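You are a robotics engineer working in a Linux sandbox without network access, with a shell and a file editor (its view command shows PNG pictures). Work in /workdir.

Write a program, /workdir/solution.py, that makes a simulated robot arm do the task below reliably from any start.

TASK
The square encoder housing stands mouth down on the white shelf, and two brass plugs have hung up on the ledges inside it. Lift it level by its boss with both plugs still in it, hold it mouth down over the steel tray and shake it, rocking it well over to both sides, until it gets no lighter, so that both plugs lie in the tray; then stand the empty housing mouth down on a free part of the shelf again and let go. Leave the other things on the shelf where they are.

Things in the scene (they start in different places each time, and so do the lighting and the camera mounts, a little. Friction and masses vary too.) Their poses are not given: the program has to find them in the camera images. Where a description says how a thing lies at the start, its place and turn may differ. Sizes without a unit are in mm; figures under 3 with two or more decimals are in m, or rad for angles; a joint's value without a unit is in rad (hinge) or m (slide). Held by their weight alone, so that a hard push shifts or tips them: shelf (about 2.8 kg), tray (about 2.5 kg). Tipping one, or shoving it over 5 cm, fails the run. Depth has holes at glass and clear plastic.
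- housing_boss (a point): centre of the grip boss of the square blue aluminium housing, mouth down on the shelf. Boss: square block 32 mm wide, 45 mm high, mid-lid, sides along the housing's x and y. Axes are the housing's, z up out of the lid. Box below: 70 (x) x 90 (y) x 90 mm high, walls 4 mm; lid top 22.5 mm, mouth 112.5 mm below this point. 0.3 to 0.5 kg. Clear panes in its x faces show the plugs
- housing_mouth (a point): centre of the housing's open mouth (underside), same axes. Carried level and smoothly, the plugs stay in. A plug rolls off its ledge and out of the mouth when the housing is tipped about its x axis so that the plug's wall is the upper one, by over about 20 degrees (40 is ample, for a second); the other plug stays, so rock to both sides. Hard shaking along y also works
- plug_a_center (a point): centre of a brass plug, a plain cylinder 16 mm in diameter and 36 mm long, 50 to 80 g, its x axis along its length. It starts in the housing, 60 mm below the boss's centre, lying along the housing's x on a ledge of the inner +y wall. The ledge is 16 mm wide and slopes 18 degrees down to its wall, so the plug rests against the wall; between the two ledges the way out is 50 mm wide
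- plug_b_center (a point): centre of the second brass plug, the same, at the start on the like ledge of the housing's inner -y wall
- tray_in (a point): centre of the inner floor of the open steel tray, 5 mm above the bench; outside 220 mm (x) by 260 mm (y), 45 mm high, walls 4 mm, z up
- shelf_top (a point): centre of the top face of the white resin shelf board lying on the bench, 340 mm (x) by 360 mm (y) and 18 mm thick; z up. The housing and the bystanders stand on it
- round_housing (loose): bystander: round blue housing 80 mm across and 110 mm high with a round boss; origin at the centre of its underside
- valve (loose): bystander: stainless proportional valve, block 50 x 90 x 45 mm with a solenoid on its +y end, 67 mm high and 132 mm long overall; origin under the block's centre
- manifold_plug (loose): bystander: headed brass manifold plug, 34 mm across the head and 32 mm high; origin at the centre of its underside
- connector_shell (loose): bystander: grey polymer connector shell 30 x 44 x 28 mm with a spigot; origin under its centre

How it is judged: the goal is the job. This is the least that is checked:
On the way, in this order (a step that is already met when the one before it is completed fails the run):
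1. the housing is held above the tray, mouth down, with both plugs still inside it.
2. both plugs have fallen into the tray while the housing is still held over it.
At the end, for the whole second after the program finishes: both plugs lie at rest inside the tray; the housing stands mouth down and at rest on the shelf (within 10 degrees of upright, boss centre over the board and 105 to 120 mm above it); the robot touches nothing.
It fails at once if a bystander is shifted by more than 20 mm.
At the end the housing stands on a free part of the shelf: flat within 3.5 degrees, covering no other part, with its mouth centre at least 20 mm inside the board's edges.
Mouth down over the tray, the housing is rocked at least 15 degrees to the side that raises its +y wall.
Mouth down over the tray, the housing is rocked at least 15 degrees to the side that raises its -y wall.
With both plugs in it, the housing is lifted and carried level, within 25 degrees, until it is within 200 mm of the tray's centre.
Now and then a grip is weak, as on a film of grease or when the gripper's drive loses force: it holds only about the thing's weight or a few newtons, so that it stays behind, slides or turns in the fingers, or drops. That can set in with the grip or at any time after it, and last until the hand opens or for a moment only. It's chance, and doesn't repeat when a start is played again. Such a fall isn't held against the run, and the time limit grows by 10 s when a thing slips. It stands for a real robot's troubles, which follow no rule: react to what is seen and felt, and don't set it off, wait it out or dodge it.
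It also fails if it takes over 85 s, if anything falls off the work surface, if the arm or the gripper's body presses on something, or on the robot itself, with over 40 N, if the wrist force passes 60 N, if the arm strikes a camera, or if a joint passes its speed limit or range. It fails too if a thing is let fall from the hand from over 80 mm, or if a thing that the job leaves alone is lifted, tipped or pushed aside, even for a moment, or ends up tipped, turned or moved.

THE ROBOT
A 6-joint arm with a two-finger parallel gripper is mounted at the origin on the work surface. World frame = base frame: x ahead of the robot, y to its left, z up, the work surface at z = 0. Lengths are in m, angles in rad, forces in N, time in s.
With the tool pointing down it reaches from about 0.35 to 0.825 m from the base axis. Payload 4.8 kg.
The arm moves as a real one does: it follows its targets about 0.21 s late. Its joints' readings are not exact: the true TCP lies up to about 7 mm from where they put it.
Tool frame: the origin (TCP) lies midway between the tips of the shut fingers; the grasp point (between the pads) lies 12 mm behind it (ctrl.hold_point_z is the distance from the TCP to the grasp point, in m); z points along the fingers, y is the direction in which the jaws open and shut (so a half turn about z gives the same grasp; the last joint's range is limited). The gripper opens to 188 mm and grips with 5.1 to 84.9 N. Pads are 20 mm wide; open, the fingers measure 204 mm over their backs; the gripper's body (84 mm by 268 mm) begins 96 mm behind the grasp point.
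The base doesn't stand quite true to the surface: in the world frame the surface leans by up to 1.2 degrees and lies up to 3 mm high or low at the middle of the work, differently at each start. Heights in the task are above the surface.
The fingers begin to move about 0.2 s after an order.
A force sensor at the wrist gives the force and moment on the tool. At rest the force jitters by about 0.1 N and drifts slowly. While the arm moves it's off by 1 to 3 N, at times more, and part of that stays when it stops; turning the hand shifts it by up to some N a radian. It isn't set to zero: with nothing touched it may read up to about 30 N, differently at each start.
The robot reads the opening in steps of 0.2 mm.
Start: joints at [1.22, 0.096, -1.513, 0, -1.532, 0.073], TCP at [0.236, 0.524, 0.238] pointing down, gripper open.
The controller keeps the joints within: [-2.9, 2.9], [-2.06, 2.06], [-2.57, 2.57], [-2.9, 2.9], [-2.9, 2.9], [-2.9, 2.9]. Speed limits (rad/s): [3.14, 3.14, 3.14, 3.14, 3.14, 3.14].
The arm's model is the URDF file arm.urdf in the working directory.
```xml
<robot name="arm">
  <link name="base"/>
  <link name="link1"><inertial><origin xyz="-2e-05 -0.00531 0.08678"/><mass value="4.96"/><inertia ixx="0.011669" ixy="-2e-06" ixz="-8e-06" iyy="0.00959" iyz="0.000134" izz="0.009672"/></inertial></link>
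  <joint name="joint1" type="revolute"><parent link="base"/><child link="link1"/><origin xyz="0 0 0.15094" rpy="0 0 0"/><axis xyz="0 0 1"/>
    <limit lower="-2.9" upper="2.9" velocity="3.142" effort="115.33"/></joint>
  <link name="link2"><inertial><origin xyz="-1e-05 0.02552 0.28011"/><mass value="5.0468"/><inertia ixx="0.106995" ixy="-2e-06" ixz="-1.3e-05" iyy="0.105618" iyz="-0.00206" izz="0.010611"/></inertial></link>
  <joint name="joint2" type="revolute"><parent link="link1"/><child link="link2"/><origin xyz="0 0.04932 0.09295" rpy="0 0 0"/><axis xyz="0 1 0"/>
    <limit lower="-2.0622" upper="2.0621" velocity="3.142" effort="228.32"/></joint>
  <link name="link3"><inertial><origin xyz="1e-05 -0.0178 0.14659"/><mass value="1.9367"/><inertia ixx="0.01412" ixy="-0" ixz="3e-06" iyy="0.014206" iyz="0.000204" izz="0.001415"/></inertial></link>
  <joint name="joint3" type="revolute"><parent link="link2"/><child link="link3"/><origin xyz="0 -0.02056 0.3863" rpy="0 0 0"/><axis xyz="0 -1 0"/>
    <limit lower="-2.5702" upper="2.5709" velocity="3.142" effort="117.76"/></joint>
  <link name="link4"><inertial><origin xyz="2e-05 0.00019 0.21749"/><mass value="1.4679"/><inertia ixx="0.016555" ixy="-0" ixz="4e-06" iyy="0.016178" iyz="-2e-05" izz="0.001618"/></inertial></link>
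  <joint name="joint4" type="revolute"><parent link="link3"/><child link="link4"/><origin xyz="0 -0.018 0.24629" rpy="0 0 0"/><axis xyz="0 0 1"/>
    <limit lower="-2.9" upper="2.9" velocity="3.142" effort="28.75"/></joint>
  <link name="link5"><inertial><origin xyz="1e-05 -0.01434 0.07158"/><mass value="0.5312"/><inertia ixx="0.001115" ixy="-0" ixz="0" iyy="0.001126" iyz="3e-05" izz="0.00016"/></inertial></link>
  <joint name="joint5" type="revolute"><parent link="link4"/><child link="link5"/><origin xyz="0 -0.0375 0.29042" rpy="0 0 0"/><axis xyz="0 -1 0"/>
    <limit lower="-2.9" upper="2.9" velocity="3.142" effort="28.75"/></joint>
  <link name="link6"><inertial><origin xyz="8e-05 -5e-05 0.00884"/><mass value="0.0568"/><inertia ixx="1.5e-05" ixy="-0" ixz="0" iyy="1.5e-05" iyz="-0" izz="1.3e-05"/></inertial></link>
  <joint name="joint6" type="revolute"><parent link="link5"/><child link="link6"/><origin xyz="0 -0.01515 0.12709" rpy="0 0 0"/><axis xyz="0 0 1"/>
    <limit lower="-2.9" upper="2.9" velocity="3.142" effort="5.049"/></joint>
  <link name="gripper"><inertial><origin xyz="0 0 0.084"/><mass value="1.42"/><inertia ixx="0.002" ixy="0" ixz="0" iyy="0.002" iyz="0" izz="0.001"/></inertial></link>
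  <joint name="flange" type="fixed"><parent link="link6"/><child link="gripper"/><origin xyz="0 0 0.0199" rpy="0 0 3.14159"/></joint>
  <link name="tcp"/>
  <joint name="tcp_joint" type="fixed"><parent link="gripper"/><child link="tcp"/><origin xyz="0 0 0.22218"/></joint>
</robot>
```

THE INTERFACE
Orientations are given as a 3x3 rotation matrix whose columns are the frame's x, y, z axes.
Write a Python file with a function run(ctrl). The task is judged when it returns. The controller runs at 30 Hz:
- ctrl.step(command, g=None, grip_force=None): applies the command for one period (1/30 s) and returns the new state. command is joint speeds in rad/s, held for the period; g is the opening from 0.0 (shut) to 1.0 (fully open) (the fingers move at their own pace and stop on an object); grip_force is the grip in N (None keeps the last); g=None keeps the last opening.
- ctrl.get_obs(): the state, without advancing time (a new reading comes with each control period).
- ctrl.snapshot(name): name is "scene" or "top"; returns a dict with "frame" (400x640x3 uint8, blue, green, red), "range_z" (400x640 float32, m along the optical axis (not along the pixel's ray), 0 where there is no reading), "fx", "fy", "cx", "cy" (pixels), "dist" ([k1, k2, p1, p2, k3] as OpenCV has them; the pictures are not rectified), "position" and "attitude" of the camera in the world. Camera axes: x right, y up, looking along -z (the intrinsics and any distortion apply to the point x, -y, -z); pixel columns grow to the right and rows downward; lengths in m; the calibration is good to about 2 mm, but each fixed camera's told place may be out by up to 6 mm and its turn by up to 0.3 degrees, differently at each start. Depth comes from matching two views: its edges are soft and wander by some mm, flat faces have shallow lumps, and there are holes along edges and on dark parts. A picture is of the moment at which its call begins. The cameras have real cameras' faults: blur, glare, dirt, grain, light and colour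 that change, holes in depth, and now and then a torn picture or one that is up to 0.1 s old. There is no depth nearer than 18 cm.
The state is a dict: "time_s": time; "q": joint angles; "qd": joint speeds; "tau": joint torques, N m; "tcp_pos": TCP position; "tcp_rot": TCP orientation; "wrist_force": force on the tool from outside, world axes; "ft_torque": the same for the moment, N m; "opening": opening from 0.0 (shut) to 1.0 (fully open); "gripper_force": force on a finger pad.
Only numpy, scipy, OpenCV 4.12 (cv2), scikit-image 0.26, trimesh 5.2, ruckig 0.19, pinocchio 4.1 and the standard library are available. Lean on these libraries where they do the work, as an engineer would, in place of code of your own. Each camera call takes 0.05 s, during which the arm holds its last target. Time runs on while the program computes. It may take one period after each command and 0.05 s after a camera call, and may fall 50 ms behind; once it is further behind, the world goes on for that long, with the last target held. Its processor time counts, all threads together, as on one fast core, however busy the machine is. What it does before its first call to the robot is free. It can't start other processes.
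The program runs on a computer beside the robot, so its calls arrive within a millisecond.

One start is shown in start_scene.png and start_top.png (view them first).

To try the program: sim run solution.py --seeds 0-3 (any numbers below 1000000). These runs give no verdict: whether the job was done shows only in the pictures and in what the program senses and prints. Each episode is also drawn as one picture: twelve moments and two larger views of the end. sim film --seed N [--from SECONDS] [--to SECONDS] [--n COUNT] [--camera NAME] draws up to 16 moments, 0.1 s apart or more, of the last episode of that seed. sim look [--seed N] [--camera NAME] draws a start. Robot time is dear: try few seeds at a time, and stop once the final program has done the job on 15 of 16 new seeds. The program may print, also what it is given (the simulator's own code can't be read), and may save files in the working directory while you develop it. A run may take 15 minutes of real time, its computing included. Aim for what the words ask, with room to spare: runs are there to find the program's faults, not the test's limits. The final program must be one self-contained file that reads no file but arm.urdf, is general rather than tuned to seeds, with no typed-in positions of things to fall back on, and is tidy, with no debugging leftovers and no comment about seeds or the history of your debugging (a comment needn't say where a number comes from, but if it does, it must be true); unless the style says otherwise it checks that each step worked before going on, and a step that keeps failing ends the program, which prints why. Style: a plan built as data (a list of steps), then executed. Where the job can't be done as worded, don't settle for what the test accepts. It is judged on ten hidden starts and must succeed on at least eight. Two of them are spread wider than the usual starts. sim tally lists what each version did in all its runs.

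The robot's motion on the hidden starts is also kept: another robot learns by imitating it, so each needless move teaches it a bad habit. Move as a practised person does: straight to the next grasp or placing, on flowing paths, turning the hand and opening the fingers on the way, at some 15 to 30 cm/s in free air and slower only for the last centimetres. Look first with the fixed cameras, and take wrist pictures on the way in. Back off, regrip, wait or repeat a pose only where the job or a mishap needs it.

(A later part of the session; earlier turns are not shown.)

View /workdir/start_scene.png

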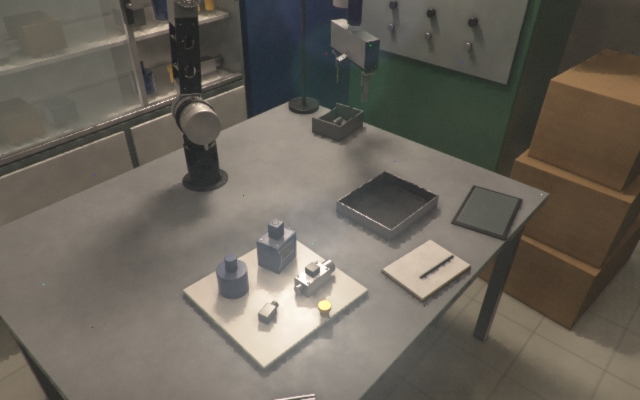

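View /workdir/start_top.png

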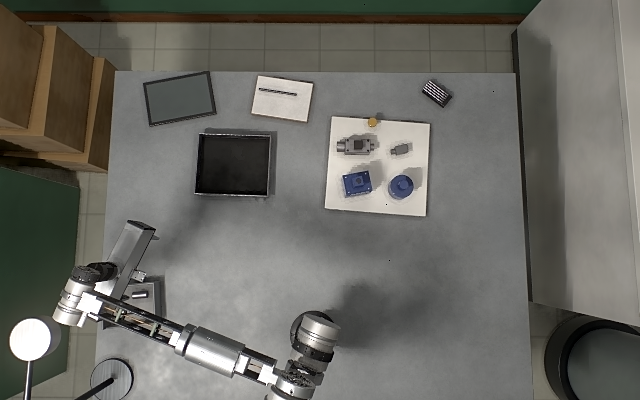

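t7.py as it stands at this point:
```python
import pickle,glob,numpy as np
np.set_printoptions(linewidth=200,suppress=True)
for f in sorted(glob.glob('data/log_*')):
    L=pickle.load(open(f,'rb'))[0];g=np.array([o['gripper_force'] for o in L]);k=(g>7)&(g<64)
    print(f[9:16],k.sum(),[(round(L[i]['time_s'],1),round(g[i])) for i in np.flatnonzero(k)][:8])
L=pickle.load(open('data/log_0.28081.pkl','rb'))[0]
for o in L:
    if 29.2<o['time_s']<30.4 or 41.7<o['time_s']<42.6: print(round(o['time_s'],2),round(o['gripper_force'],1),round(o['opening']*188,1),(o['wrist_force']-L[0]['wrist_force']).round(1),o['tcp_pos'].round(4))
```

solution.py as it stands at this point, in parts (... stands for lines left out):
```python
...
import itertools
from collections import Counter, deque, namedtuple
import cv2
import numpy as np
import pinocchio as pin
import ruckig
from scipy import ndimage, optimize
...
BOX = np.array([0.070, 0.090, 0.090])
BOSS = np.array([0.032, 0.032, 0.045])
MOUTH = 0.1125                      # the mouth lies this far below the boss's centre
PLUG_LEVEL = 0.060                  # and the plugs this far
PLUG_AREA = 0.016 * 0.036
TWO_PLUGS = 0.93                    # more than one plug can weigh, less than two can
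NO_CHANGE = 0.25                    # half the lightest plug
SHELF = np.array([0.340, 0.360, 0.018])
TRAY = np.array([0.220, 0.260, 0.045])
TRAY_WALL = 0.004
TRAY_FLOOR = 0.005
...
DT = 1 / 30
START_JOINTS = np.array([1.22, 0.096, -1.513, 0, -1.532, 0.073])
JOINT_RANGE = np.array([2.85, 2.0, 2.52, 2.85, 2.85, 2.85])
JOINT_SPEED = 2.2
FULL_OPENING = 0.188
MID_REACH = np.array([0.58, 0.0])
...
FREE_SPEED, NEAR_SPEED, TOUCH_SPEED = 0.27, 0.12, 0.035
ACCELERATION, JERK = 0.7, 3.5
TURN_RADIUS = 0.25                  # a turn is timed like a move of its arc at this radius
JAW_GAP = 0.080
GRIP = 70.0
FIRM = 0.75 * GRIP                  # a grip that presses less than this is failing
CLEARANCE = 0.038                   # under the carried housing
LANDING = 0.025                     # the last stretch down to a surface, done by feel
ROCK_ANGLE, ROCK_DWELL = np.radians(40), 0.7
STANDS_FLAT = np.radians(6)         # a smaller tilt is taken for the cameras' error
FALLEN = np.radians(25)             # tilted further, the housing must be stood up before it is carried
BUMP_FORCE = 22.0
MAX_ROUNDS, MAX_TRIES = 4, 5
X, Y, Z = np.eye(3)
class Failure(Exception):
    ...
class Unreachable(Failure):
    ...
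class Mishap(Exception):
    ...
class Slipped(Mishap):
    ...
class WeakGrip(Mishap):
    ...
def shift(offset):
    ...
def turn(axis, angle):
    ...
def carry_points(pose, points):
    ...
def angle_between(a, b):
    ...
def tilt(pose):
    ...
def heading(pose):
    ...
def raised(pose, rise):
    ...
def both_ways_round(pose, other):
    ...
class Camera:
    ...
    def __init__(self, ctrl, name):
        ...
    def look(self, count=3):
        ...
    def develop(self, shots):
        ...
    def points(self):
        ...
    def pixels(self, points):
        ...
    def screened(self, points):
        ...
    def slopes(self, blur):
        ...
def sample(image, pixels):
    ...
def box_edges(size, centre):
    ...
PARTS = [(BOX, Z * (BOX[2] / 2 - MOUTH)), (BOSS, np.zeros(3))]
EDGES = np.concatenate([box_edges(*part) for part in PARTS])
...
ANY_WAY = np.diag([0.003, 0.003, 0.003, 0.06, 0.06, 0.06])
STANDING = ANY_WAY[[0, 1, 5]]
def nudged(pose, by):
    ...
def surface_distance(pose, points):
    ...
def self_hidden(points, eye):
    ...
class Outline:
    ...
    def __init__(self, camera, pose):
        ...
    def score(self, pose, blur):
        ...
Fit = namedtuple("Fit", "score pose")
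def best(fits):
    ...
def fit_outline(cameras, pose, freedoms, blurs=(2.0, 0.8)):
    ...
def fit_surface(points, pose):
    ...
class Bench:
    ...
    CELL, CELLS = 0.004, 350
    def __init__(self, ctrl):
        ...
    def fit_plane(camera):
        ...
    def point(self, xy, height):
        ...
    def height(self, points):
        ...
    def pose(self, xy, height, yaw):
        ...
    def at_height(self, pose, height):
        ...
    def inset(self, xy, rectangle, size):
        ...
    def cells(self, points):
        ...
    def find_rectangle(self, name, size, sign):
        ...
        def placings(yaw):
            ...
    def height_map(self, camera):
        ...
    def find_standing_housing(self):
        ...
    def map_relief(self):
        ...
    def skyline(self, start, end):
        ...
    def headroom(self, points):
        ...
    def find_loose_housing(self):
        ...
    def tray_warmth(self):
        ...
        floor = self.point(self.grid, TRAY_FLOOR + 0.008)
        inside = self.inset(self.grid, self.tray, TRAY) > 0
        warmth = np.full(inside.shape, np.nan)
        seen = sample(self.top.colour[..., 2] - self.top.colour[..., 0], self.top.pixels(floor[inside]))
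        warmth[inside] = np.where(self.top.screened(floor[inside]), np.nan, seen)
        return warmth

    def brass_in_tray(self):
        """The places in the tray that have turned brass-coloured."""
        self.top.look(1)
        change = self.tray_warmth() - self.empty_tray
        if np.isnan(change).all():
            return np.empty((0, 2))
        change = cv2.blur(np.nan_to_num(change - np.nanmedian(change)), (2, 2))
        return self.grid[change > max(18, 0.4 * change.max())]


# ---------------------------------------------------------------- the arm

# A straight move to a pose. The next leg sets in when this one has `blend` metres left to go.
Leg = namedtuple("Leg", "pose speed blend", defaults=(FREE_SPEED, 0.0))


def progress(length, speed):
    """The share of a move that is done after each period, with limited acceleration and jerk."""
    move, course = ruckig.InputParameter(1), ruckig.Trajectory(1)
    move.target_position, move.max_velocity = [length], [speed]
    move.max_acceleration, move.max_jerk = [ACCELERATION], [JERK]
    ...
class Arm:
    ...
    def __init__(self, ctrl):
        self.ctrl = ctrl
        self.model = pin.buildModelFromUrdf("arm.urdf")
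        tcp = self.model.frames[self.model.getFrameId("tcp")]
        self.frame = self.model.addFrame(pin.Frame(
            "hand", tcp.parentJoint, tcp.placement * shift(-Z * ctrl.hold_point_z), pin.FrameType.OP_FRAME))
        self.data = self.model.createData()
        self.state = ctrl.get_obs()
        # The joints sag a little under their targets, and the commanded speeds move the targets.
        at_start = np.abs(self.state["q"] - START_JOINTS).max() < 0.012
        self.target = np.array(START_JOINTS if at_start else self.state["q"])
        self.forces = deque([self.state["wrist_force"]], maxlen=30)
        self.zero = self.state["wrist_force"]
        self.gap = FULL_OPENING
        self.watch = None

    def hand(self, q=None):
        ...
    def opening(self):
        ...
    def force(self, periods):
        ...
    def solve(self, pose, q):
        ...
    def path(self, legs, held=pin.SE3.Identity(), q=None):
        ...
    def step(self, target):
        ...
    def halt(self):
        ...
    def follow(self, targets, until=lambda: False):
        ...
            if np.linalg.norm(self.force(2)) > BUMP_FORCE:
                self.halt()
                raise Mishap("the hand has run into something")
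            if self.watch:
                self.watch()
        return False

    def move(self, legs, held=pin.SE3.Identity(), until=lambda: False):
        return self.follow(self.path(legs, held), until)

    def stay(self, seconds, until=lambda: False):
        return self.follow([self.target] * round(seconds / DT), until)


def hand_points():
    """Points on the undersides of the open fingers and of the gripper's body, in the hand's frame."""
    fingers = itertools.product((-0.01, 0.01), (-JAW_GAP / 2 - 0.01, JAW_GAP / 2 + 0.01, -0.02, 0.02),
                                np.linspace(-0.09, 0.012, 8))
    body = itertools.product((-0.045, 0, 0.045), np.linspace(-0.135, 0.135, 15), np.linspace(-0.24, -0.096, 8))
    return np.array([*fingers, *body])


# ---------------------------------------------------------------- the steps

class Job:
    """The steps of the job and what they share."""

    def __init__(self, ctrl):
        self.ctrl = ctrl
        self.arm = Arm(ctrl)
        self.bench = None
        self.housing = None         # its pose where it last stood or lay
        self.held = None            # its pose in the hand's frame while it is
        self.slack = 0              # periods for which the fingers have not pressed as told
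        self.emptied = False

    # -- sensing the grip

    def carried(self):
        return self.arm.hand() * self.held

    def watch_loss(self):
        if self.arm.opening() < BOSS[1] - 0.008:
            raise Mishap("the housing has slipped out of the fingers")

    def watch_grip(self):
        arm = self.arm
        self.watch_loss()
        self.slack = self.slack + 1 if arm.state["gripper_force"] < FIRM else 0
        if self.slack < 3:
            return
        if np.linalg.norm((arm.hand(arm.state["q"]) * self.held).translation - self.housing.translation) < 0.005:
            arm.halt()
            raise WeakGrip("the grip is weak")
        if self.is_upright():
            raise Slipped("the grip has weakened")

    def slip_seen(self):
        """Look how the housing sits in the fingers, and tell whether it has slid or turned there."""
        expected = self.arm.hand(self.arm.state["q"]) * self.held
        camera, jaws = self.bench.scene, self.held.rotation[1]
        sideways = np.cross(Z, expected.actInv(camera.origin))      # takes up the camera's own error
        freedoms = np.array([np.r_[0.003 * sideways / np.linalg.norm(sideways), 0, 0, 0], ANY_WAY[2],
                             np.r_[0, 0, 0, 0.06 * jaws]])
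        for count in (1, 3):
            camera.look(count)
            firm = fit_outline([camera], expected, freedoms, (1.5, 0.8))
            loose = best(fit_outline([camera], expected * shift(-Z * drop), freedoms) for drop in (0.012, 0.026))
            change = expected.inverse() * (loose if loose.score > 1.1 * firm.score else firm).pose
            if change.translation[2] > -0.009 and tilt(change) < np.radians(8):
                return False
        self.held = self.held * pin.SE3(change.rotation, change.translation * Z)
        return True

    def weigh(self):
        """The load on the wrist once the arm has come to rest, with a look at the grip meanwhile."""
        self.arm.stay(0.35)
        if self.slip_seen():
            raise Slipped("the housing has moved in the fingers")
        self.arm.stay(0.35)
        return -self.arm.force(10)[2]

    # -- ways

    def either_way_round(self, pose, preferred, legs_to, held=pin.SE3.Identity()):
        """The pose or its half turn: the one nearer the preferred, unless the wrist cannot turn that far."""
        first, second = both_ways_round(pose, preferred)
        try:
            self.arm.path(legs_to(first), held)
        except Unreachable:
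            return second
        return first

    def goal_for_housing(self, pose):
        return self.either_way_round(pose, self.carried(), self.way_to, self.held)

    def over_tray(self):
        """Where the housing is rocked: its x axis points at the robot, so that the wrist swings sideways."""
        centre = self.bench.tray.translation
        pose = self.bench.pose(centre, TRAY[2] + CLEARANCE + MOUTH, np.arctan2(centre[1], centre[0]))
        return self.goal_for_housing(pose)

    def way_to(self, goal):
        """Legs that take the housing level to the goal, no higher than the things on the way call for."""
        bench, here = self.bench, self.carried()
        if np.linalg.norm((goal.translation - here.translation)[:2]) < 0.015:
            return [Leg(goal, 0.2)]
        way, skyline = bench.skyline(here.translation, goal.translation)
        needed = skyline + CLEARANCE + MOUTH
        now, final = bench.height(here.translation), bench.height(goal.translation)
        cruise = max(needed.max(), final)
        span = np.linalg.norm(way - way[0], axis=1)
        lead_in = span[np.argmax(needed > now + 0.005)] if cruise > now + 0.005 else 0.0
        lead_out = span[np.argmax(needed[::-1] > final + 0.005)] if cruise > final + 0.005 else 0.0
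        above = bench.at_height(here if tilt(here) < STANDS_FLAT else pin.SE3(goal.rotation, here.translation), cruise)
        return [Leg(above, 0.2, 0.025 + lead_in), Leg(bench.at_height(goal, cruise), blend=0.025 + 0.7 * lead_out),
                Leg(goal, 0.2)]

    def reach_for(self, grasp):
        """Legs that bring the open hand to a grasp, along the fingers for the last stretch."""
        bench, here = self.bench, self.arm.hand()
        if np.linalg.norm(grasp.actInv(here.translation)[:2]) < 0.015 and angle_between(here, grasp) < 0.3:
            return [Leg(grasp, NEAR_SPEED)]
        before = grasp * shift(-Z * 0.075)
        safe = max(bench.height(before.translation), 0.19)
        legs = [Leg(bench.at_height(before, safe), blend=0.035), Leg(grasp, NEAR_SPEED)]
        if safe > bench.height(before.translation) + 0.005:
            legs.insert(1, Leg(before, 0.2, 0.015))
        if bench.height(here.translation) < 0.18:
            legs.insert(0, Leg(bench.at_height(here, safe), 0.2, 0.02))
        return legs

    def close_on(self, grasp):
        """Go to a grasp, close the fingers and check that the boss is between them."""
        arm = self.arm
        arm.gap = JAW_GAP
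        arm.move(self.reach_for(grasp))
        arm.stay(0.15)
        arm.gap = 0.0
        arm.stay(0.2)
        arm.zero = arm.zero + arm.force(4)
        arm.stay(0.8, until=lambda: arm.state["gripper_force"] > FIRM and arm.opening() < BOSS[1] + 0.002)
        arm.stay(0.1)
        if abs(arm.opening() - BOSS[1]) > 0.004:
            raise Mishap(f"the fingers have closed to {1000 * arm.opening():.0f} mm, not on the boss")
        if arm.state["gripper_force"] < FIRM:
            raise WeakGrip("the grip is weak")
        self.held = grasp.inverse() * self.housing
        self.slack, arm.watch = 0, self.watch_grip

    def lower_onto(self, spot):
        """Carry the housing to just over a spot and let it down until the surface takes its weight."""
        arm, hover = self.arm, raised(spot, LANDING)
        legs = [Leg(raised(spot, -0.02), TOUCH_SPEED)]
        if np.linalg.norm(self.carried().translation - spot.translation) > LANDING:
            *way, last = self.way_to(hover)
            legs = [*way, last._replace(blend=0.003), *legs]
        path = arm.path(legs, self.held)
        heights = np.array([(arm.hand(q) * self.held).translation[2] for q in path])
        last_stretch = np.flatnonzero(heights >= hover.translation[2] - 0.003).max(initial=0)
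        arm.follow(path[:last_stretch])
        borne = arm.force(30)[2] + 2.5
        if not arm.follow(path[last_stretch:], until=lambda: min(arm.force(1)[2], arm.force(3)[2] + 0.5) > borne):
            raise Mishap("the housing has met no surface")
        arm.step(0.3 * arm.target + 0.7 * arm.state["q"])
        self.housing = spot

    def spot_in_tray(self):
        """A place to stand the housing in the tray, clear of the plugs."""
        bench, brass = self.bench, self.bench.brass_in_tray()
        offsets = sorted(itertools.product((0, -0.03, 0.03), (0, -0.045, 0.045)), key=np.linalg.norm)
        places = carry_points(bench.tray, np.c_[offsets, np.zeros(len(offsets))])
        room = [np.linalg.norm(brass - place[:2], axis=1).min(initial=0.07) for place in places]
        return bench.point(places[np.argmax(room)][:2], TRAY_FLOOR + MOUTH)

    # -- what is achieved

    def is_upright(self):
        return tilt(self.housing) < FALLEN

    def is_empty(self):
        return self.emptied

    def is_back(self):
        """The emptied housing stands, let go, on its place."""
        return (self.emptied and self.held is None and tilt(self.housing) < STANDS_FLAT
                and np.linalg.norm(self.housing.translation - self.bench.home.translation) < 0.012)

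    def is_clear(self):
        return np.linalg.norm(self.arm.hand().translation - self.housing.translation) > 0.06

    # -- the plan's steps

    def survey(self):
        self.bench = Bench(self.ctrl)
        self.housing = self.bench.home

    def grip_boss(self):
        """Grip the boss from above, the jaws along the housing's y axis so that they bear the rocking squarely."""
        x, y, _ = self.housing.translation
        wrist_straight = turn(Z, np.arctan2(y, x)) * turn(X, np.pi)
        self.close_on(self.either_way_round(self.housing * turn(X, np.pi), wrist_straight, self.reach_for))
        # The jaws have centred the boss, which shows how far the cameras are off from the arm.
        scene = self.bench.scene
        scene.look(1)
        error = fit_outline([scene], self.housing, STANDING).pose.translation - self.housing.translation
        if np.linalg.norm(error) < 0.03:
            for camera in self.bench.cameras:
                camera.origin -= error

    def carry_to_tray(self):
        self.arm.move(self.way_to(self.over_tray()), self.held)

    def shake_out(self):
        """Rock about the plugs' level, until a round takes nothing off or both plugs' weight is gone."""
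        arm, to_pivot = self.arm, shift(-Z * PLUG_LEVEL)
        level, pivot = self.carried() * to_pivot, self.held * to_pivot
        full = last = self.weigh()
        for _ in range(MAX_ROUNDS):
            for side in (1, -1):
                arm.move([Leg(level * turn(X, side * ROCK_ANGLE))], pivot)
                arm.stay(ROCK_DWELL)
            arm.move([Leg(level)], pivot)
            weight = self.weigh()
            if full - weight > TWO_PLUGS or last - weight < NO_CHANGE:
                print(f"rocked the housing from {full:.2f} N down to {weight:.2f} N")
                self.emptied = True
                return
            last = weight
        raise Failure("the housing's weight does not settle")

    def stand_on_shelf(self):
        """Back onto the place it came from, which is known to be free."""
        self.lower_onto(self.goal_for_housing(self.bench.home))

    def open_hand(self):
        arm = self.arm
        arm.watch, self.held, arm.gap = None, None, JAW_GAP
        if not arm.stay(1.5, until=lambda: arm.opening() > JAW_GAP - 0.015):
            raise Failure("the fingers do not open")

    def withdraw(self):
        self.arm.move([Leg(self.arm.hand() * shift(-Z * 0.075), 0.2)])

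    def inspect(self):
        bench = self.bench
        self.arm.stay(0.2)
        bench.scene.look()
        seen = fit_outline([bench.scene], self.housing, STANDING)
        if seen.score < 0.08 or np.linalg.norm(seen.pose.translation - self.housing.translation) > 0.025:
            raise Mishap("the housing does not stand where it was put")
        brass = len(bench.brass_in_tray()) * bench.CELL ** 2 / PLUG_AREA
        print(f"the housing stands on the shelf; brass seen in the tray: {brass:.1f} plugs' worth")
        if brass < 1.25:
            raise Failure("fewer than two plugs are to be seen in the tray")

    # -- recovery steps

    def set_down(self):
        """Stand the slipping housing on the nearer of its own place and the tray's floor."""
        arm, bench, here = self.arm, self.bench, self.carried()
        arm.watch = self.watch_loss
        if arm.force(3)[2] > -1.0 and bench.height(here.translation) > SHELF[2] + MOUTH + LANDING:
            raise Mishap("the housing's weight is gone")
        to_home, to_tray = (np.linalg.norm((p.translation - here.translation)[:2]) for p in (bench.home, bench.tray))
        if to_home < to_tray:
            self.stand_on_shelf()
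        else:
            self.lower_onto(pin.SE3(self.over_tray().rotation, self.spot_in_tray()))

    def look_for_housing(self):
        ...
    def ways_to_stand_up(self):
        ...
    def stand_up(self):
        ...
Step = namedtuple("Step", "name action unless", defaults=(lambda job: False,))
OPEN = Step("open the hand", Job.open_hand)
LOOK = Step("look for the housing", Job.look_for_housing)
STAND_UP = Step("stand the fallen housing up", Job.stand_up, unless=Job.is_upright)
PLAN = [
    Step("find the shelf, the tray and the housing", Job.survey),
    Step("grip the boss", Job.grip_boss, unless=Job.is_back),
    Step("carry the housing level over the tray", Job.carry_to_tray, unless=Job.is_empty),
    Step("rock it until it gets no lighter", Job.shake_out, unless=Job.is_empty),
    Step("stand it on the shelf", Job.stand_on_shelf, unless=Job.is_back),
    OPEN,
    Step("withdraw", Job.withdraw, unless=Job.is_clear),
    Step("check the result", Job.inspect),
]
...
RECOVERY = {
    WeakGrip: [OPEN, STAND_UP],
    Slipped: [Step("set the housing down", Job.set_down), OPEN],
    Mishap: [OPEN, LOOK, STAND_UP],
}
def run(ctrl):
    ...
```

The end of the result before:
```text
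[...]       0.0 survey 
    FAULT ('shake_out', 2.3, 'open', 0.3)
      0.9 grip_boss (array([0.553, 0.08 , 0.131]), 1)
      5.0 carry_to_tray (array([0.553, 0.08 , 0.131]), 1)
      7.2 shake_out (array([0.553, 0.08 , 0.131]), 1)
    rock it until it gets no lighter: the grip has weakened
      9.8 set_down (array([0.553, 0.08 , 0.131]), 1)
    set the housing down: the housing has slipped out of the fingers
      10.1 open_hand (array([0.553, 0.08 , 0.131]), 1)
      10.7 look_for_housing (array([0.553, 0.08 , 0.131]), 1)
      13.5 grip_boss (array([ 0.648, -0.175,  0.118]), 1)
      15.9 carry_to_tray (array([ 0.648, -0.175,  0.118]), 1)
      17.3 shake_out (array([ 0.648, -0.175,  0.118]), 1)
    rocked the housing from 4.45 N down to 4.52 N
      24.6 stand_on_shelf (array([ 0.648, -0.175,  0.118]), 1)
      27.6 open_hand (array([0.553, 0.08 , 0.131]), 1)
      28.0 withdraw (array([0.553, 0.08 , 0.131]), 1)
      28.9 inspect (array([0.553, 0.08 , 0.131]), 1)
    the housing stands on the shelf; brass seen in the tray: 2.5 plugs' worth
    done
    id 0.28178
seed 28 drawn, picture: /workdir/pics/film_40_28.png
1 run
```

```bash
cd /workdir; python - <<'E'
s=open('solution.py').read()
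def rep(a,b):
    global s
    assert s.count(a)==1,(s.count(a),a)
    s=s.replace(a,b)
def between(a,b,new):
    global s
    i=s.index(a);j=s.index(b,i);s=s[:i]+new+s[j:]
between("    def brass_in_tray","# -------",'''    def brass_in_tray(self):
        """The centres of the patches in the tray that have turned brass-coloured, and how many plugs they make."""
        self.top.look(1)
        change = self.tray_warmth() - self.empty_tray
        if np.isnan(change).all():
            return np.empty((0, 2)), 0.0
        change = cv2.blur(np.nan_to_num(change - np.nanmedian(change)), (2, 2))
        excess = change - max(18, 0.4 * change.max())
        labels, count = ndimage.label(excess > 0)
        patches = [labels == i + 1 for i in range(count)]
        plugs = [patch.sum() * self.CELL ** 2 / PLUG_AREA for patch in patches]
        centres = [np.average(self.grid[p], axis=0, weights=excess[p]) for p, n in zip(patches, plugs) if n > 0.3]
        return np.reshape(centres, (-1, 2)), sum(plugs)


''')
rep("bench, brass = self.bench, self.bench.brass_in_tray()","bench, (brass, _) = self.bench, self.bench.brass_in_tray()")
rep("min(initial=0.07)","min(initial=0.08)")
between("    def inspect","    # -- recovery",'''    def inspect(self):
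        """See that the housing stands where it was put and that both plugs have come to rest in the tray."""
        arm, bench = self.arm, self.bench
        before, _ = bench.brass_in_tray()
        bench.scene.look()
        seen = fit_outline([bench.scene], self.housing, STANDING)
        if seen.score < 0.08 or np.linalg.norm(seen.pose.translation - self.housing.translation) > 0.025:
            raise Mishap("the housing does not stand where it was put")
        for _ in range(12):
            arm.stay(0.4)
            now, plugs = bench.brass_in_tray()
            if all(np.linalg.norm(before - centre, axis=1).min(initial=1) < 0.003 for centre in now):
                break
            before = now
        else:
            raise Failure("the plugs do not come to rest")
        print(f"the housing stands on the shelf; brass seen in the tray: {plugs:.1f} plugs' worth")
        if plugs < 1.25:
            raise Failure("fewer than two plugs are to be seen in the tray")

''')
rep('''        if np.linalg.norm((arm.hand(arm.state["q"]) * self.held).translation - self.housing.translation) < 0.005:
            arm.halt()
            raise WeakGrip("the grip is weak")
''','''        moved = np.linalg.norm((arm.hand(arm.state["q"]) * self.held).translation - self.housing.translation)
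        if moved < (LANDING if self.is_upright() else 0.005):
            arm.halt()
        if moved < 0.005:
            raise WeakGrip("the grip is weak")
''')
rep('''    def move(self, legs, held=pin.SE3.Identity(), until=lambda: False):
        return self.follow(self.path(legs, held), until)''','''    def move(self, legs, held=pin.SE3.Identity()):
        self.follow(self.path(legs, held))''')
rep("# its pose in the hand's frame while it is","# its pose in the hand's frame while it is held")
rep('''        self.watch = None

''','''        self.watch = None           # called in every period while the housing is held

''')
open('solution.py','w').write(s)
E
cat > t8.py <<'E'
from solution import *
import pickle,glob
class Fake:
    def __init__(s,P): s.P=P;s.i=0;s.fix=None
    def snapshot(s,n):
        if s.fix: return s.fix
        s.i+=1;return s.P[s.i-1][3]
for f in sorted(glob.glob('data/log_*')):
    L,P=pickle.load(open(f,'rb'));T=[p for p in P if p[0]=='inspect' and p[1]=='top']
    if len(T)<2: continue
    c=Fake(P);b=Bench(c);r=[]
    for p in T[-2:]: c.fix=p[3];r.append(b.brass_in_tray())
    print(f[9:16],[round(x[1],1) for x in r],[round(np.linalg.norm(r[0][0]-x,axis=1).min()*1e3,1) for x in r[1][0]],'from wall',(b.inset(r[1][0],b.tray,TRAY)*1e3).round())
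E
python t8.py | sed 's/np.float64//g'; sed -n '1,/^# -* the arm/p' solution.py
```

```text
0.24992 [(2.3), (2.3)] [(0.0), (0.0)] from wall [14.  9.]
0.25777 [(2.2), (2.1)] [(0.1), (0.1)] from wall [11. 20.]
0.25874 [(1.9), (2.0)] [(0.2), (0.3)] from wall [ 9. 13.]
0.26269 [(2.3), (2.4)] [(0.8), (1.3)] from wall [14. 12.]
0.26595 [(1.6), (1.6)] [(0.4), (0.3)] from wall [ 4. 21.]
0.26953 [(2.4), (2.4)] [(0.0), (0.0)] from wall [21. 12.]
0.27065 [(2.0), (2.0)] [(0.2), (0.1)] from wall [15. 17.]
0.27980 [(1.4), (1.4)] [(0.0), (0.0)] from wall [ 8. 21.]
0.28021 [(1.9), (1.9)] [(0.1), (0.0)] from wall [48. 18.]
0.28178 [(2.3), (2.2)] [(0.1), (0.4)] from wall [81. 12.]
0.28304 [(1.6), (1.6)] [(0.0), (0.0)] from wall [10. 15.]
0.28596 [(1.5), (1.4)] [(0.9)] from wall [10.]
0.28833 [(2.2), (2.4)] [(0.2), (0.9)] from wall [14. 12.]
0.29161 [(2.1), (2.0)] [(0.2), (0.2)] from wall [15. 17.]
0.29980 [(2.5), (2.5)] [(0.4)] from wall [25.]
0.30394 [(2.0), (2.3)] [(0.7), (2.2)] from wall [15. 10.]
0.30446 [(2.3), (2.2)] [(0.5), (0.5)] from wall [16.  9.]
0.31201 [(2.3), (2.3)] [(0.0), (0.0)] from wall [11. 15.]
0.31390 [(2.3), (2.2)] [(0.7), (0.0)] from wall [11. 17.]
0.32463 [(2.4), (2.4)] [(0.4), (0.6)] from wall [ 9. 16.]
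0.33073 [(2.0), (2.0)] [(0.0), (0.3)] from wall [10. 16.]
0.33199 [(1.9), (1.7)] [(0.6), (2.3)] from wall [10. 18.]
0.33294 [(1.9), (1.9)] [(0.2), (0.3)] from wall [10. 14.]
"""Shake two plugs out of the square housing into the tray, and stand the housing back on the shelf.

The job is the list of steps PLAN, at the end of the file. Every step checks its own result. When the grip
fails, the executor puts recovery steps in front of what is left to do.

Poses are pinocchio SE3s in the world frame. The housing's pose is that of the centre of its boss.
"""
import itertools
from collections import Counter, deque, namedtuple

import cv2
import numpy as np
import pinocchio as pin
import ruckig
from scipy import ndimage, optimize

cv2.setNumThreads(1)

# The things (m, N).
BOX = np.array([0.070, 0.090, 0.090])
BOSS = np.array([0.032, 0.032, 0.045])
MOUTH = 0.1125                      # the mouth lies this far below the boss's centre
PLUG_LEVEL = 0.060                  # and the plugs this far
PLUG_AREA = 0.016 * 0.036
TWO_PLUGS = 0.93                    # more than one plug can weigh, less than two can
NO_CHANGE = 0.25                    # half the lightest plug
SHELF = np.array([0.340, 0.360, 0.018])
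TRAY = np.array([0.220, 0.260, 0.045])
TRAY_WALL = 0.004
TRAY_FLOOR = 0.005

# The robot.
DT = 1 / 30
START_JOINTS = np.array([1.22, 0.096, -1.513, 0, -1.532, 0.073])
JOINT_RANGE = np.array([2.85, 2.0, 2.52, 2.85, 2.85, 2.85])
JOINT_SPEED = 2.2
FULL_OPENING = 0.188
MID_REACH = np.array([0.58, 0.0])

# The way the job is done.
FREE_SPEED, NEAR_SPEED, TOUCH_SPEED = 0.27, 0.12, 0.035
ACCELERATION, JERK = 0.7, 3.5
TURN_RADIUS = 0.25                  # a turn is timed like a move of its arc at this radius
JAW_GAP = 0.080
GRIP = 70.0
FIRM = 0.75 * GRIP                  # a grip that presses less than this is failing
CLEARANCE = 0.038                   # under the carried housing
LANDING = 0.025                     # the last stretch down to a surface, done by feel
ROCK_ANGLE, ROCK_DWELL = np.radians(40), 0.7
STANDS_FLAT = np.radians(6)         # a smaller tilt is taken for the cameras' error
FALLEN = np.radians(25)             # tilted further, the housing must be stood up before it is carried
BUMP_FORCE = 22.0
MAX_ROUNDS, MAX_TRIES = 4, 5

X, Y, Z = np.eye(3)


class Failure(Exception):
    """The job cannot go on."""


class Unreachable(Failure):
    """The arm cannot follow a path."""


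class Mishap(Exception):
    """A step went wrong in a way that can be put right."""


class Slipped(Mishap):
    """The housing is still in the fingers, but no longer held firmly."""


class WeakGrip(Mishap):
    """The grip is not firm, but the housing is still in its place."""


def shift(offset):
    return pin.SE3(np.eye(3), np.asarray(offset, float))


def turn(axis, angle):
    return pin.SE3(pin.exp3(axis * angle), np.zeros(3))


def carry_points(pose, points):
    return points @ pose.rotation.T + pose.translation


def angle_between(a, b):
    return np.linalg.norm(pin.log3(a.rotation.T @ b.rotation))


def tilt(pose):
    return np.arccos(np.clip(pose.rotation[2, 2], -1, 1))


def heading(pose):
    return np.arctan2(pose.rotation[1, 0], pose.rotation[0, 0])


def raised(pose, rise):
    return shift(Z * rise) * pose


def both_ways_round(pose, other):
    """The pose and its half turn about its own z; the one that is the lesser turn from the other comes first."""
    return sorted([pose, pose * turn(Z, np.pi)], key=lambda p: angle_between(p, other))


# ---------------------------------------------------------------- cameras

class Camera:
    """A fixed camera and its last picture, freed of lens distortion."""

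    def __init__(self, ctrl, name):
        self.ctrl, self.name = ctrl, name
        shot = ctrl.snapshot(name)
        self.K = np.array([[shot["fx"], 0, shot["cx"]], [0, shot["fy"], shot["cy"]], [0, 0, 1]])
        self.origin = np.array(shot["position"], float)
        self.axes = np.asarray(shot["attitude"]) * [1, -1, -1]
        v, u = np.indices(shot["range_z"].shape)
        self.maps = cv2.initUndistortRectifyMap(self.K, np.asarray(shot["dist"], float), None, self.K,
                                                u.shape[::-1], cv2.CV_32F)
        self.rays = np.dstack([u, v, np.ones_like(u)]) @ (self.axes @ np.linalg.inv(self.K)).T
        self.depth_scale = 1.0
        self.develop([shot, ctrl.snapshot(name), ctrl.snapshot(name)])

    def look(self, count=3):
        self.develop([self.ctrl.snapshot(self.name) for _ in range(count)])

    def develop(self, shots):
        """The median of several shots sheds grain and torn pictures."""
        frame, depth = (np.sort([s[key] for s in shots], axis=0)[len(shots) // 2] for key in ("frame", "range_z"))
        self.colour = cv2.remap(frame, *self.maps, cv2.INTER_LINEAR).astype(np.float32)
        self.depth = cv2.remap(np.where(depth > 0, depth, np.nan), *self.maps, cv2.INTER_NEAREST)
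        blue, green, red = cv2.split(self.colour + 25)
        self.shade = np.log((blue + green + red) / 3)
        self.warmth = np.log(red / blue)
        self.slope_cache = {}

    def points(self):
        return self.origin + self.rays * (self.depth * self.depth_scale)[..., None]

    def pixels(self, points):
        p = (points - self.origin) @ self.axes @ self.K.T
        return p[..., :2] / p[..., 2:]

    def screened(self, points):
        """Which points lie well behind what the camera sees there."""
        seen = sample(self.depth, self.pixels(points)) * self.depth_scale
        return seen < (points - self.origin) @ self.axes[:, 2] - 0.06

    def slopes(self, blur):
        """Gradients of shade and warmth: four channels."""
        if blur not in self.slope_cache:
            soft = cv2.GaussianBlur(self.shade, (0, 0), blur), cv2.GaussianBlur(self.warmth, (0, 0), blur + 0.5)
            self.slope_cache[blur] = [cv2.Sobel(s, -1, dx, 1 - dx, ksize=1, scale=blur / 2)
                                      for s in soft for dx in (1, 0)]
        return self.slope_cache[blur]


def sample(image, pixels):
    return ndimage.map_coordinates(image, np.moveaxis(pixels, -1, 0)[::-1], order=1, mode="nearest")


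# ---------------------------------------------------------------- the housing's shape in a picture

def box_edges(size, centre):
    """Points along a box's edges, each with the edge's direction and the normals of its two faces."""
    rows = []
    for a, b, c in ((X, Y, Z), (Y, Z, X), (Z, X, Y)):
        for sb, sc in itertools.product((-1, 1), repeat=2):
            for t in np.linspace(-0.42, 0.42, round(size @ a / 0.006)):
                rows.append([centre + size * (t * a + (sb * b + sc * c) / 2), a, sb * b, sc * c])
    return np.array(rows)


PARTS = [(BOX, Z * (BOX[2] / 2 - MOUTH)), (BOSS, np.zeros(3))]
EDGES = np.concatenate([box_edges(*part) for part in PARTS])

# Freedoms of a fit: rows of (shift, turn) in the housing's frame, each about a pixel's worth.
ANY_WAY = np.diag([0.003, 0.003, 0.003, 0.06, 0.06, 0.06])
STANDING = ANY_WAY[[0, 1, 5]]


def nudged(pose, by):
    return pose * pin.SE3(pin.exp3(by[3:]), by[:3])


def surface_distance(pose, points):
    """Signed distance of points from the housing's surface."""
    local = carry_points(pose.inverse(), points)
    gaps = [np.abs(local - centre) - size / 2 for size, centre in PARTS]
    return np.min([np.linalg.norm(np.maximum(g, 0), axis=-1) + np.minimum(g.max(-1), 0) for g in gaps], axis=0)


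def self_hidden(points, eye):
    """Which points the housing hides from the eye, all in its own frame."""
    hidden = np.zeros(len(points), bool)
    for size, centre in PARTS:
        t = (centre + np.array([-1, 1])[:, None, None] * (size / 2 - 0.001) - points) / (eye - points + 1e-9)
        hidden |= np.maximum(t.min(0).max(1), 0) < t.max(0).min(1)
    return hidden


class Outline:
    """The housing's edges as a camera sees them, for poses near the one given."""

    def __init__(self, camera, pose):
        self.camera = camera
        eye = pose.actInv(camera.origin)
        facing = np.einsum("nij,nj->ni", EDGES[:, 2:], eye - EDGES[:, 0]) > 0
        seen = facing.any(1) & ~self_hidden(EDGES[:, 0], eye)
        self.points, along, outward = EDGES[seen, 0], EDGES[seen, 1], EDGES[seen, 2] + EDGES[seen, 3]
        beside = self.points + 0.002 * outward
        self.silhouette = ~facing[seen].all(1) & ~self_hidden(beside, 2 * beside - eye)
        here, ahead, out = (camera.pixels(carry_points(pose, self.points + 0.005 * d)) for d in (0, along, outward))
        length = np.linalg.norm(ahead - here, axis=1) + 1e-9
        normal = (ahead - here)[:, ::-1] * [1, -1] / length[:, None]
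        self.normal = normal.T * np.sign((normal * (out - here)).sum(1))
        self.weight = length / length.sum() * ~camera.screened(carry_points(pose, self.points))

    def score(self, pose, blur):
        """How well the edges lie on changes of shade, and the silhouette on a change away from blue."""
        pixels = self.camera.pixels(carry_points(pose, self.points))
        slopes = np.reshape([sample(s, pixels) for s in self.camera.slopes(blur)], (2, 2, -1))
        shade, warmth = (slopes * self.normal).sum(1)
        contrast = np.where(self.silhouette, np.maximum(shade, -0.6 * shade) + 2 * warmth, 0.6 * np.abs(shade))
        return self.weight @ (contrast / np.sqrt(np.abs(contrast) + 0.03))


Fit = namedtuple("Fit", "score pose")


def best(fits):
    return max(fits, key=lambda fit: fit.score)


def fit_outline(cameras, pose, freedoms, blurs=(2.0, 0.8)):
    n = len(freedoms)
    for blur in blurs:
        outlines = [Outline(camera, pose) for camera in cameras]
        result = optimize.minimize(
            lambda x: -sum(o.score(nudged(pose, x @ freedoms), blur) for o in outlines), np.zeros(n),
            method="Nelder-Mead", options=dict(initial_simplex=blur * np.eye(n + 1, n, -1), xatol=0.1, fatol=1e-3))
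        pose = nudged(pose, result.x @ freedoms)
    return Fit(-result.fun / len(cameras), pose)


def fit_surface(points, pose):
    """Fit the housing to depth points, which are rough: it turns only where they call for it."""
    result = optimize.least_squares(
        lambda x: np.r_[surface_distance(nudged(pose, x @ ANY_WAY), points) / 0.005, 0.5 * x[3:]],
        np.zeros(6), loss="soft_l1", diff_step=0.05, max_nfev=15, ftol=0.005)
    return Fit(-result.cost / len(points), nudged(pose, result.x @ ANY_WAY))


# ---------------------------------------------------------------- the bench

class Bench:
    """What lies where on the bench, from both cameras."""

    CELL, CELLS = 0.004, 350

    def __init__(self, ctrl):
        self.top, self.scene = self.cameras = [Camera(ctrl, "top"), Camera(ctrl, "scene")]
        planes = [self.fit_plane(camera) for camera in self.cameras]
        self.lean = np.mean(planes, axis=0)[:2]
        for camera, plane in zip(self.cameras, planes):
            camera.depth_scale = camera.origin[2] / (camera.origin[2] - plane[2])
        self.grid = (np.dstack(np.indices((self.CELLS, self.CELLS))) - self.CELLS / 2) * self.CELL + MID_REACH
        self.shelf = self.find_rectangle("shelf", SHELF, +1)
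        self.tray = self.find_rectangle("tray", TRAY - [2 * TRAY_WALL, 2 * TRAY_WALL, 0], -1)
        self.home = self.find_standing_housing()
        self.relief = self.map_relief()
        self.empty_tray = self.tray_warmth()

    @staticmethod
    def fit_plane(camera):
        p = camera.points()[::3, ::3].reshape(-1, 3)
        p = p[(np.abs(p - [*MID_REACH, 0]) < [0.35, 0.55, 0.05]).all(1)]
        basis = np.c_[p[:, :2] - MID_REACH, np.ones(len(p))]
        keep = np.ones(len(p), bool)
        for band in (0.02, 0.012, 0.01, 0.01, 0.01):
            plane = np.linalg.lstsq(basis[keep], p[keep, 2], rcond=None)[0]
            keep = np.abs(p[:, 2] - basis @ plane) < band
        return plane

    def point(self, xy, height):
        return np.concatenate([xy, ((xy - MID_REACH) @ self.lean + height)[..., None]], axis=-1)

    def height(self, points):
        return points[..., 2] - (points[..., :2] - MID_REACH) @ self.lean

    def pose(self, xy, height, yaw):
        """A pose square to the bench."""
        lean = turn(np.cross(Z, [*-self.lean, 1]), 1.0)
        return shift(self.point(xy[:2], height)) * lean * turn(Z, yaw)

    def at_height(self, pose, height):
        return raised(pose, height - self.height(pose.translation))

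    def inset(self, xy, rectangle, size):
        """How far places lie inside a rectangle's edges."""
        local = (xy[..., :2] - rectangle.translation[:2]) @ rectangle.rotation[:2, :2]
        return (size[:2] / 2 - np.abs(local)).min(-1)

    def cells(self, points):
        index = np.round((points[..., :2] - self.grid[0, 0]) / self.CELL).astype(int)
        return tuple(np.moveaxis(np.clip(index, 0, self.CELLS - 1), -1, 0))

    def find_rectangle(self, name, size, sign):
        """Find a rectangle of known size and height, brighter (sign +1) or darker (-1) than its surround."""
        n, raised_grid = self.CELLS, self.point(self.grid, size[2])
        plans = sign * np.dstack([sample(c.shade, c.pixels(raised_grid)) for c in self.cameras])
        half = np.round(size[:2] / 2 / self.CELL).astype(int)

        def placings(yaw):
            warp = cv2.getRotationMatrix2D((n / 2, n / 2), -np.degrees(yaw), 1)
            soft = cv2.blur(cv2.warpAffine(plans, warp, (n, n), borderMode=cv2.BORDER_REPLICATE), (3, 3))
            steps = [np.tanh(4 * (np.roll(soft, -2, axis) - np.roll(soft, 2, axis))) for axis in (0, 1)]
            step_x, step_y = ((s[..., 0] + s[..., 1]) / 2 for s in steps)
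            for (hx, hy), quarter in ((half, 0), (half[::-1], np.pi / 2)):
                gx, gy = cv2.blur(step_x, (2 * hy, 1)), cv2.blur(step_y, (1, 2 * hx))
                sides = np.array([np.roll(gx, hx, 0), -np.roll(gx, -hx, 0), np.roll(gy, hy, 1), -np.roll(gy, -hy, 1)])
                score = sides.mean(0) + sides.min(0)
                cell = np.unravel_index(score.argmax(), score.shape)
                xy = MID_REACH + pin.exp3(Z * yaw)[:2, :2] @ (self.grid[cell] - MID_REACH)
                yield Fit(score[cell], (xy, yaw + quarter))

        yaw = 0.0
        for offsets in (np.arange(-44, 45, 4), np.arange(-2, 3)):
            score, (xy, found_yaw) = best(fit for d in offsets for fit in placings(yaw + np.radians(d)))
            yaw = (found_yaw + np.pi / 4) % (np.pi / 2) - np.pi / 4
        if score < 0.45:
            raise Mishap(f"the {name} is not to be seen")
        return self.pose(xy, 0.0, found_yaw)

    def height_map(self, camera):
        points = camera.points().reshape(-1, 3)
        half = (self.CELLS / 2 - 1) * self.CELL
        points = points[(np.abs(points - [*MID_REACH, 0]) < [half, half, 0.19]).all(1)]
        heights = np.zeros((self.CELLS, self.CELLS), np.float32)
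        np.maximum.at(heights, self.cells(points), self.height(points))
        return cv2.medianBlur(cv2.morphologyEx(heights, cv2.MORPH_CLOSE, np.ones((3, 3))), 3)

    def find_standing_housing(self):
        """The housing is the bulkiest tall thing on the shelf. Its outline gives its exact pose."""
        tall = sum(np.clip(self.height_map(camera) - 0.08, 0, 0.06) for camera in self.cameras)
        bulk = cv2.GaussianBlur(tall, (0, 0), 0.02 / self.CELL) * (self.inset(self.grid, self.shelf, SHELF) > 0)
        xy = self.grid[np.unravel_index(bulk.argmax(), bulk.shape)]
        fits = []
        for yaw in np.radians(np.arange(-90, 90, 30)):
            top = fit_outline([self.top], self.pose(xy, SHELF[2] + MOUTH, yaw), STANDING)
            scene = fit_outline([self.scene], top.pose, STANDING, (3.0, 1.5, 0.8))
            fits.append(Fit((top.score + scene.score) / 2 - 0.1 * angle_between(top.pose, scene.pose),
                            (top.pose, scene.pose)))
        score, (top, scene) = best(fits)
        gap = scene.translation - top.translation
        if bulk.max() < 0.02 or score < 0.1 or np.linalg.norm(gap) > 0.035:
            raise Mishap("the housing is not to be seen on the shelf")

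        # The slanting camera is trusted less along its line of sight. Both are then set to agree on the result.
        sight = (top.translation - self.scene.origin) * [1, 1, 0]
        sight /= np.linalg.norm(sight)
        position = top.translation + 0.5 * gap - 0.25 * (gap @ sight) * sight
        self.top.origin += position - top.translation
        self.scene.origin += position - scene.translation
        return pin.SE3(pin.SE3.Interpolate(top, scene, 0.4).rotation, position)

    def map_relief(self):
        """Height of everything but the housing. Depth rounds off the tops of things, so these are raised."""
        from_top, from_side = (self.height_map(camera) for camera in self.cameras)
        seen = np.where((from_top == 0) & (self.inset(self.grid, self.shelf, SHELF) > 0), from_side, from_top)
        seen[surface_distance(self.home, self.point(self.grid, SHELF[2] + BOX[2] / 2)) < 0.018] = 0
        relief = np.where(seen > 0.036, seen + 0.010, 0.0)
        relief = np.maximum(relief, SHELF[2] * (self.inset(self.grid, self.shelf, SHELF) > 0))
        in_tray = self.inset(self.grid, self.tray, TRAY)
        return np.where(in_tray > 2 * TRAY_WALL, TRAY_FLOOR, np.where(in_tray > -TRAY_WALL, TRAY[2], relief))

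    def skyline(self, start, end):
        """Places along a straight way, and the highest thing that the housing passes over at each."""
        way = np.linspace(start[:2], end[:2], 40)
        reach = round((np.linalg.norm(BOX[:2]) / 2 + 0.012) / self.CELL)
        disc = cv2.getStructuringElement(cv2.MORPH_ELLIPSE, (2 * reach + 1, 2 * reach + 1))
        return way, cv2.dilate(self.relief.astype(np.float32), disc)[self.cells(way)]

    def headroom(self, points):
        """The least height of any of the points above what lies under it."""
        return (self.height(points) - ndimage.maximum_filter(self.relief, 5)[self.cells(points)]).min()

    def find_loose_housing(self):
        """Find the housing however it has fallen: from the depth points that stand above the relief."""
        for camera in self.cameras:
            camera.look()
        ground = ndimage.maximum_filter(self.relief, 7)
        points = np.concatenate([camera.points().reshape(-1, 3) for camera in self.cameras])
        points = points[(np.abs(points - [*MID_REACH, 0.1]) < [0.33, 0.6, 0.1]).all(1)]
        points = points[self.height(points) > np.maximum(ground[self.cells(points)] + 0.015, 0.04)]
        crowd = np.zeros_like(self.relief)
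        np.add.at(crowd, self.cells(points), 1)
        crowd = cv2.GaussianBlur(crowd, (0, 0), 0.03 / self.CELL)
        centre = self.grid[np.unravel_index(crowd.argmax(), crowd.shape)]
        points = points[np.linalg.norm(points[:, :2] - centre, axis=1) < 0.11]
        if len(points) < 150:
            return None
        points = points[::max(1, len(points) // 300)]

        middle = shift(np.median(points, axis=0) - 0.025 * Z)
        rests = [(turn(X, 0), 180)] + [(turn(axis, a), 360) for axis in (X, Y) for a in (np.pi / 4, np.pi / 2)]
        rough = [fit_surface(points, middle * turn(Z, yaw) * rest * shift(Z * PLUG_LEVEL))
                 for rest, span in rests for yaw in np.radians(np.arange(0, span, 45))]
        rough.sort(key=lambda fit: -fit.score)
        fine = [fit_outline(self.cameras, fit.pose, ANY_WAY, (2.0, 1.2, 0.8)) for fit in rough[:8]]
        misfit = lambda pose: np.minimum(np.abs(surface_distance(pose, points)), 0.015).mean()
        pose = best(Fit(fit.score - 15 * misfit(fit.pose), fit.pose) for fit in fine).pose
        if tilt(pose) < STANDS_FLAT:
            middle = pose.act(-Z * PLUG_LEVEL)
            pose = self.pose(middle, self.height(middle) + PLUG_LEVEL, heading(pose))
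        return pose if misfit(pose) < 0.008 else None

    def tray_warmth(self):
        """Red over blue of the tray's floor from above, in grey levels; NaN elsewhere and where it is screened."""
        floor = self.point(self.grid, TRAY_FLOOR + 0.008)
        inside = self.inset(self.grid, self.tray, TRAY) > 0
        warmth = np.full(inside.shape, np.nan)
        seen = sample(self.top.colour[..., 2] - self.top.colour[..., 0], self.top.pixels(floor[inside]))
        warmth[inside] = np.where(self.top.screened(floor[inside]), np.nan, seen)
        return warmth

    def brass_in_tray(self):
        """The centres of the patches in the tray that have turned brass-coloured, and how many plugs they make."""
        self.top.look(1)
        change = self.tray_warmth() - self.empty_tray
        if np.isnan(change).all():
            return np.empty((0, 2)), 0.0
        change = cv2.blur(np.nan_to_num(change - np.nanmedian(change)), (2, 2))
        excess = change - max(18, 0.4 * change.max())
        labels, count = ndimage.label(excess > 0)
        patches = [labels == i + 1 for i in range(count)]
        plugs = [patch.sum() * self.CELL ** 2 / PLUG_AREA for patch in patches]
        centres = [np.average(self.grid[p], axis=0, weights=excess[p]) for p, n in zip(patches, plugs) if n > 0.3]
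        return np.reshape(centres, (-1, 2)), sum(plugs)


# ---------------------------------------------------------------- the arm
```

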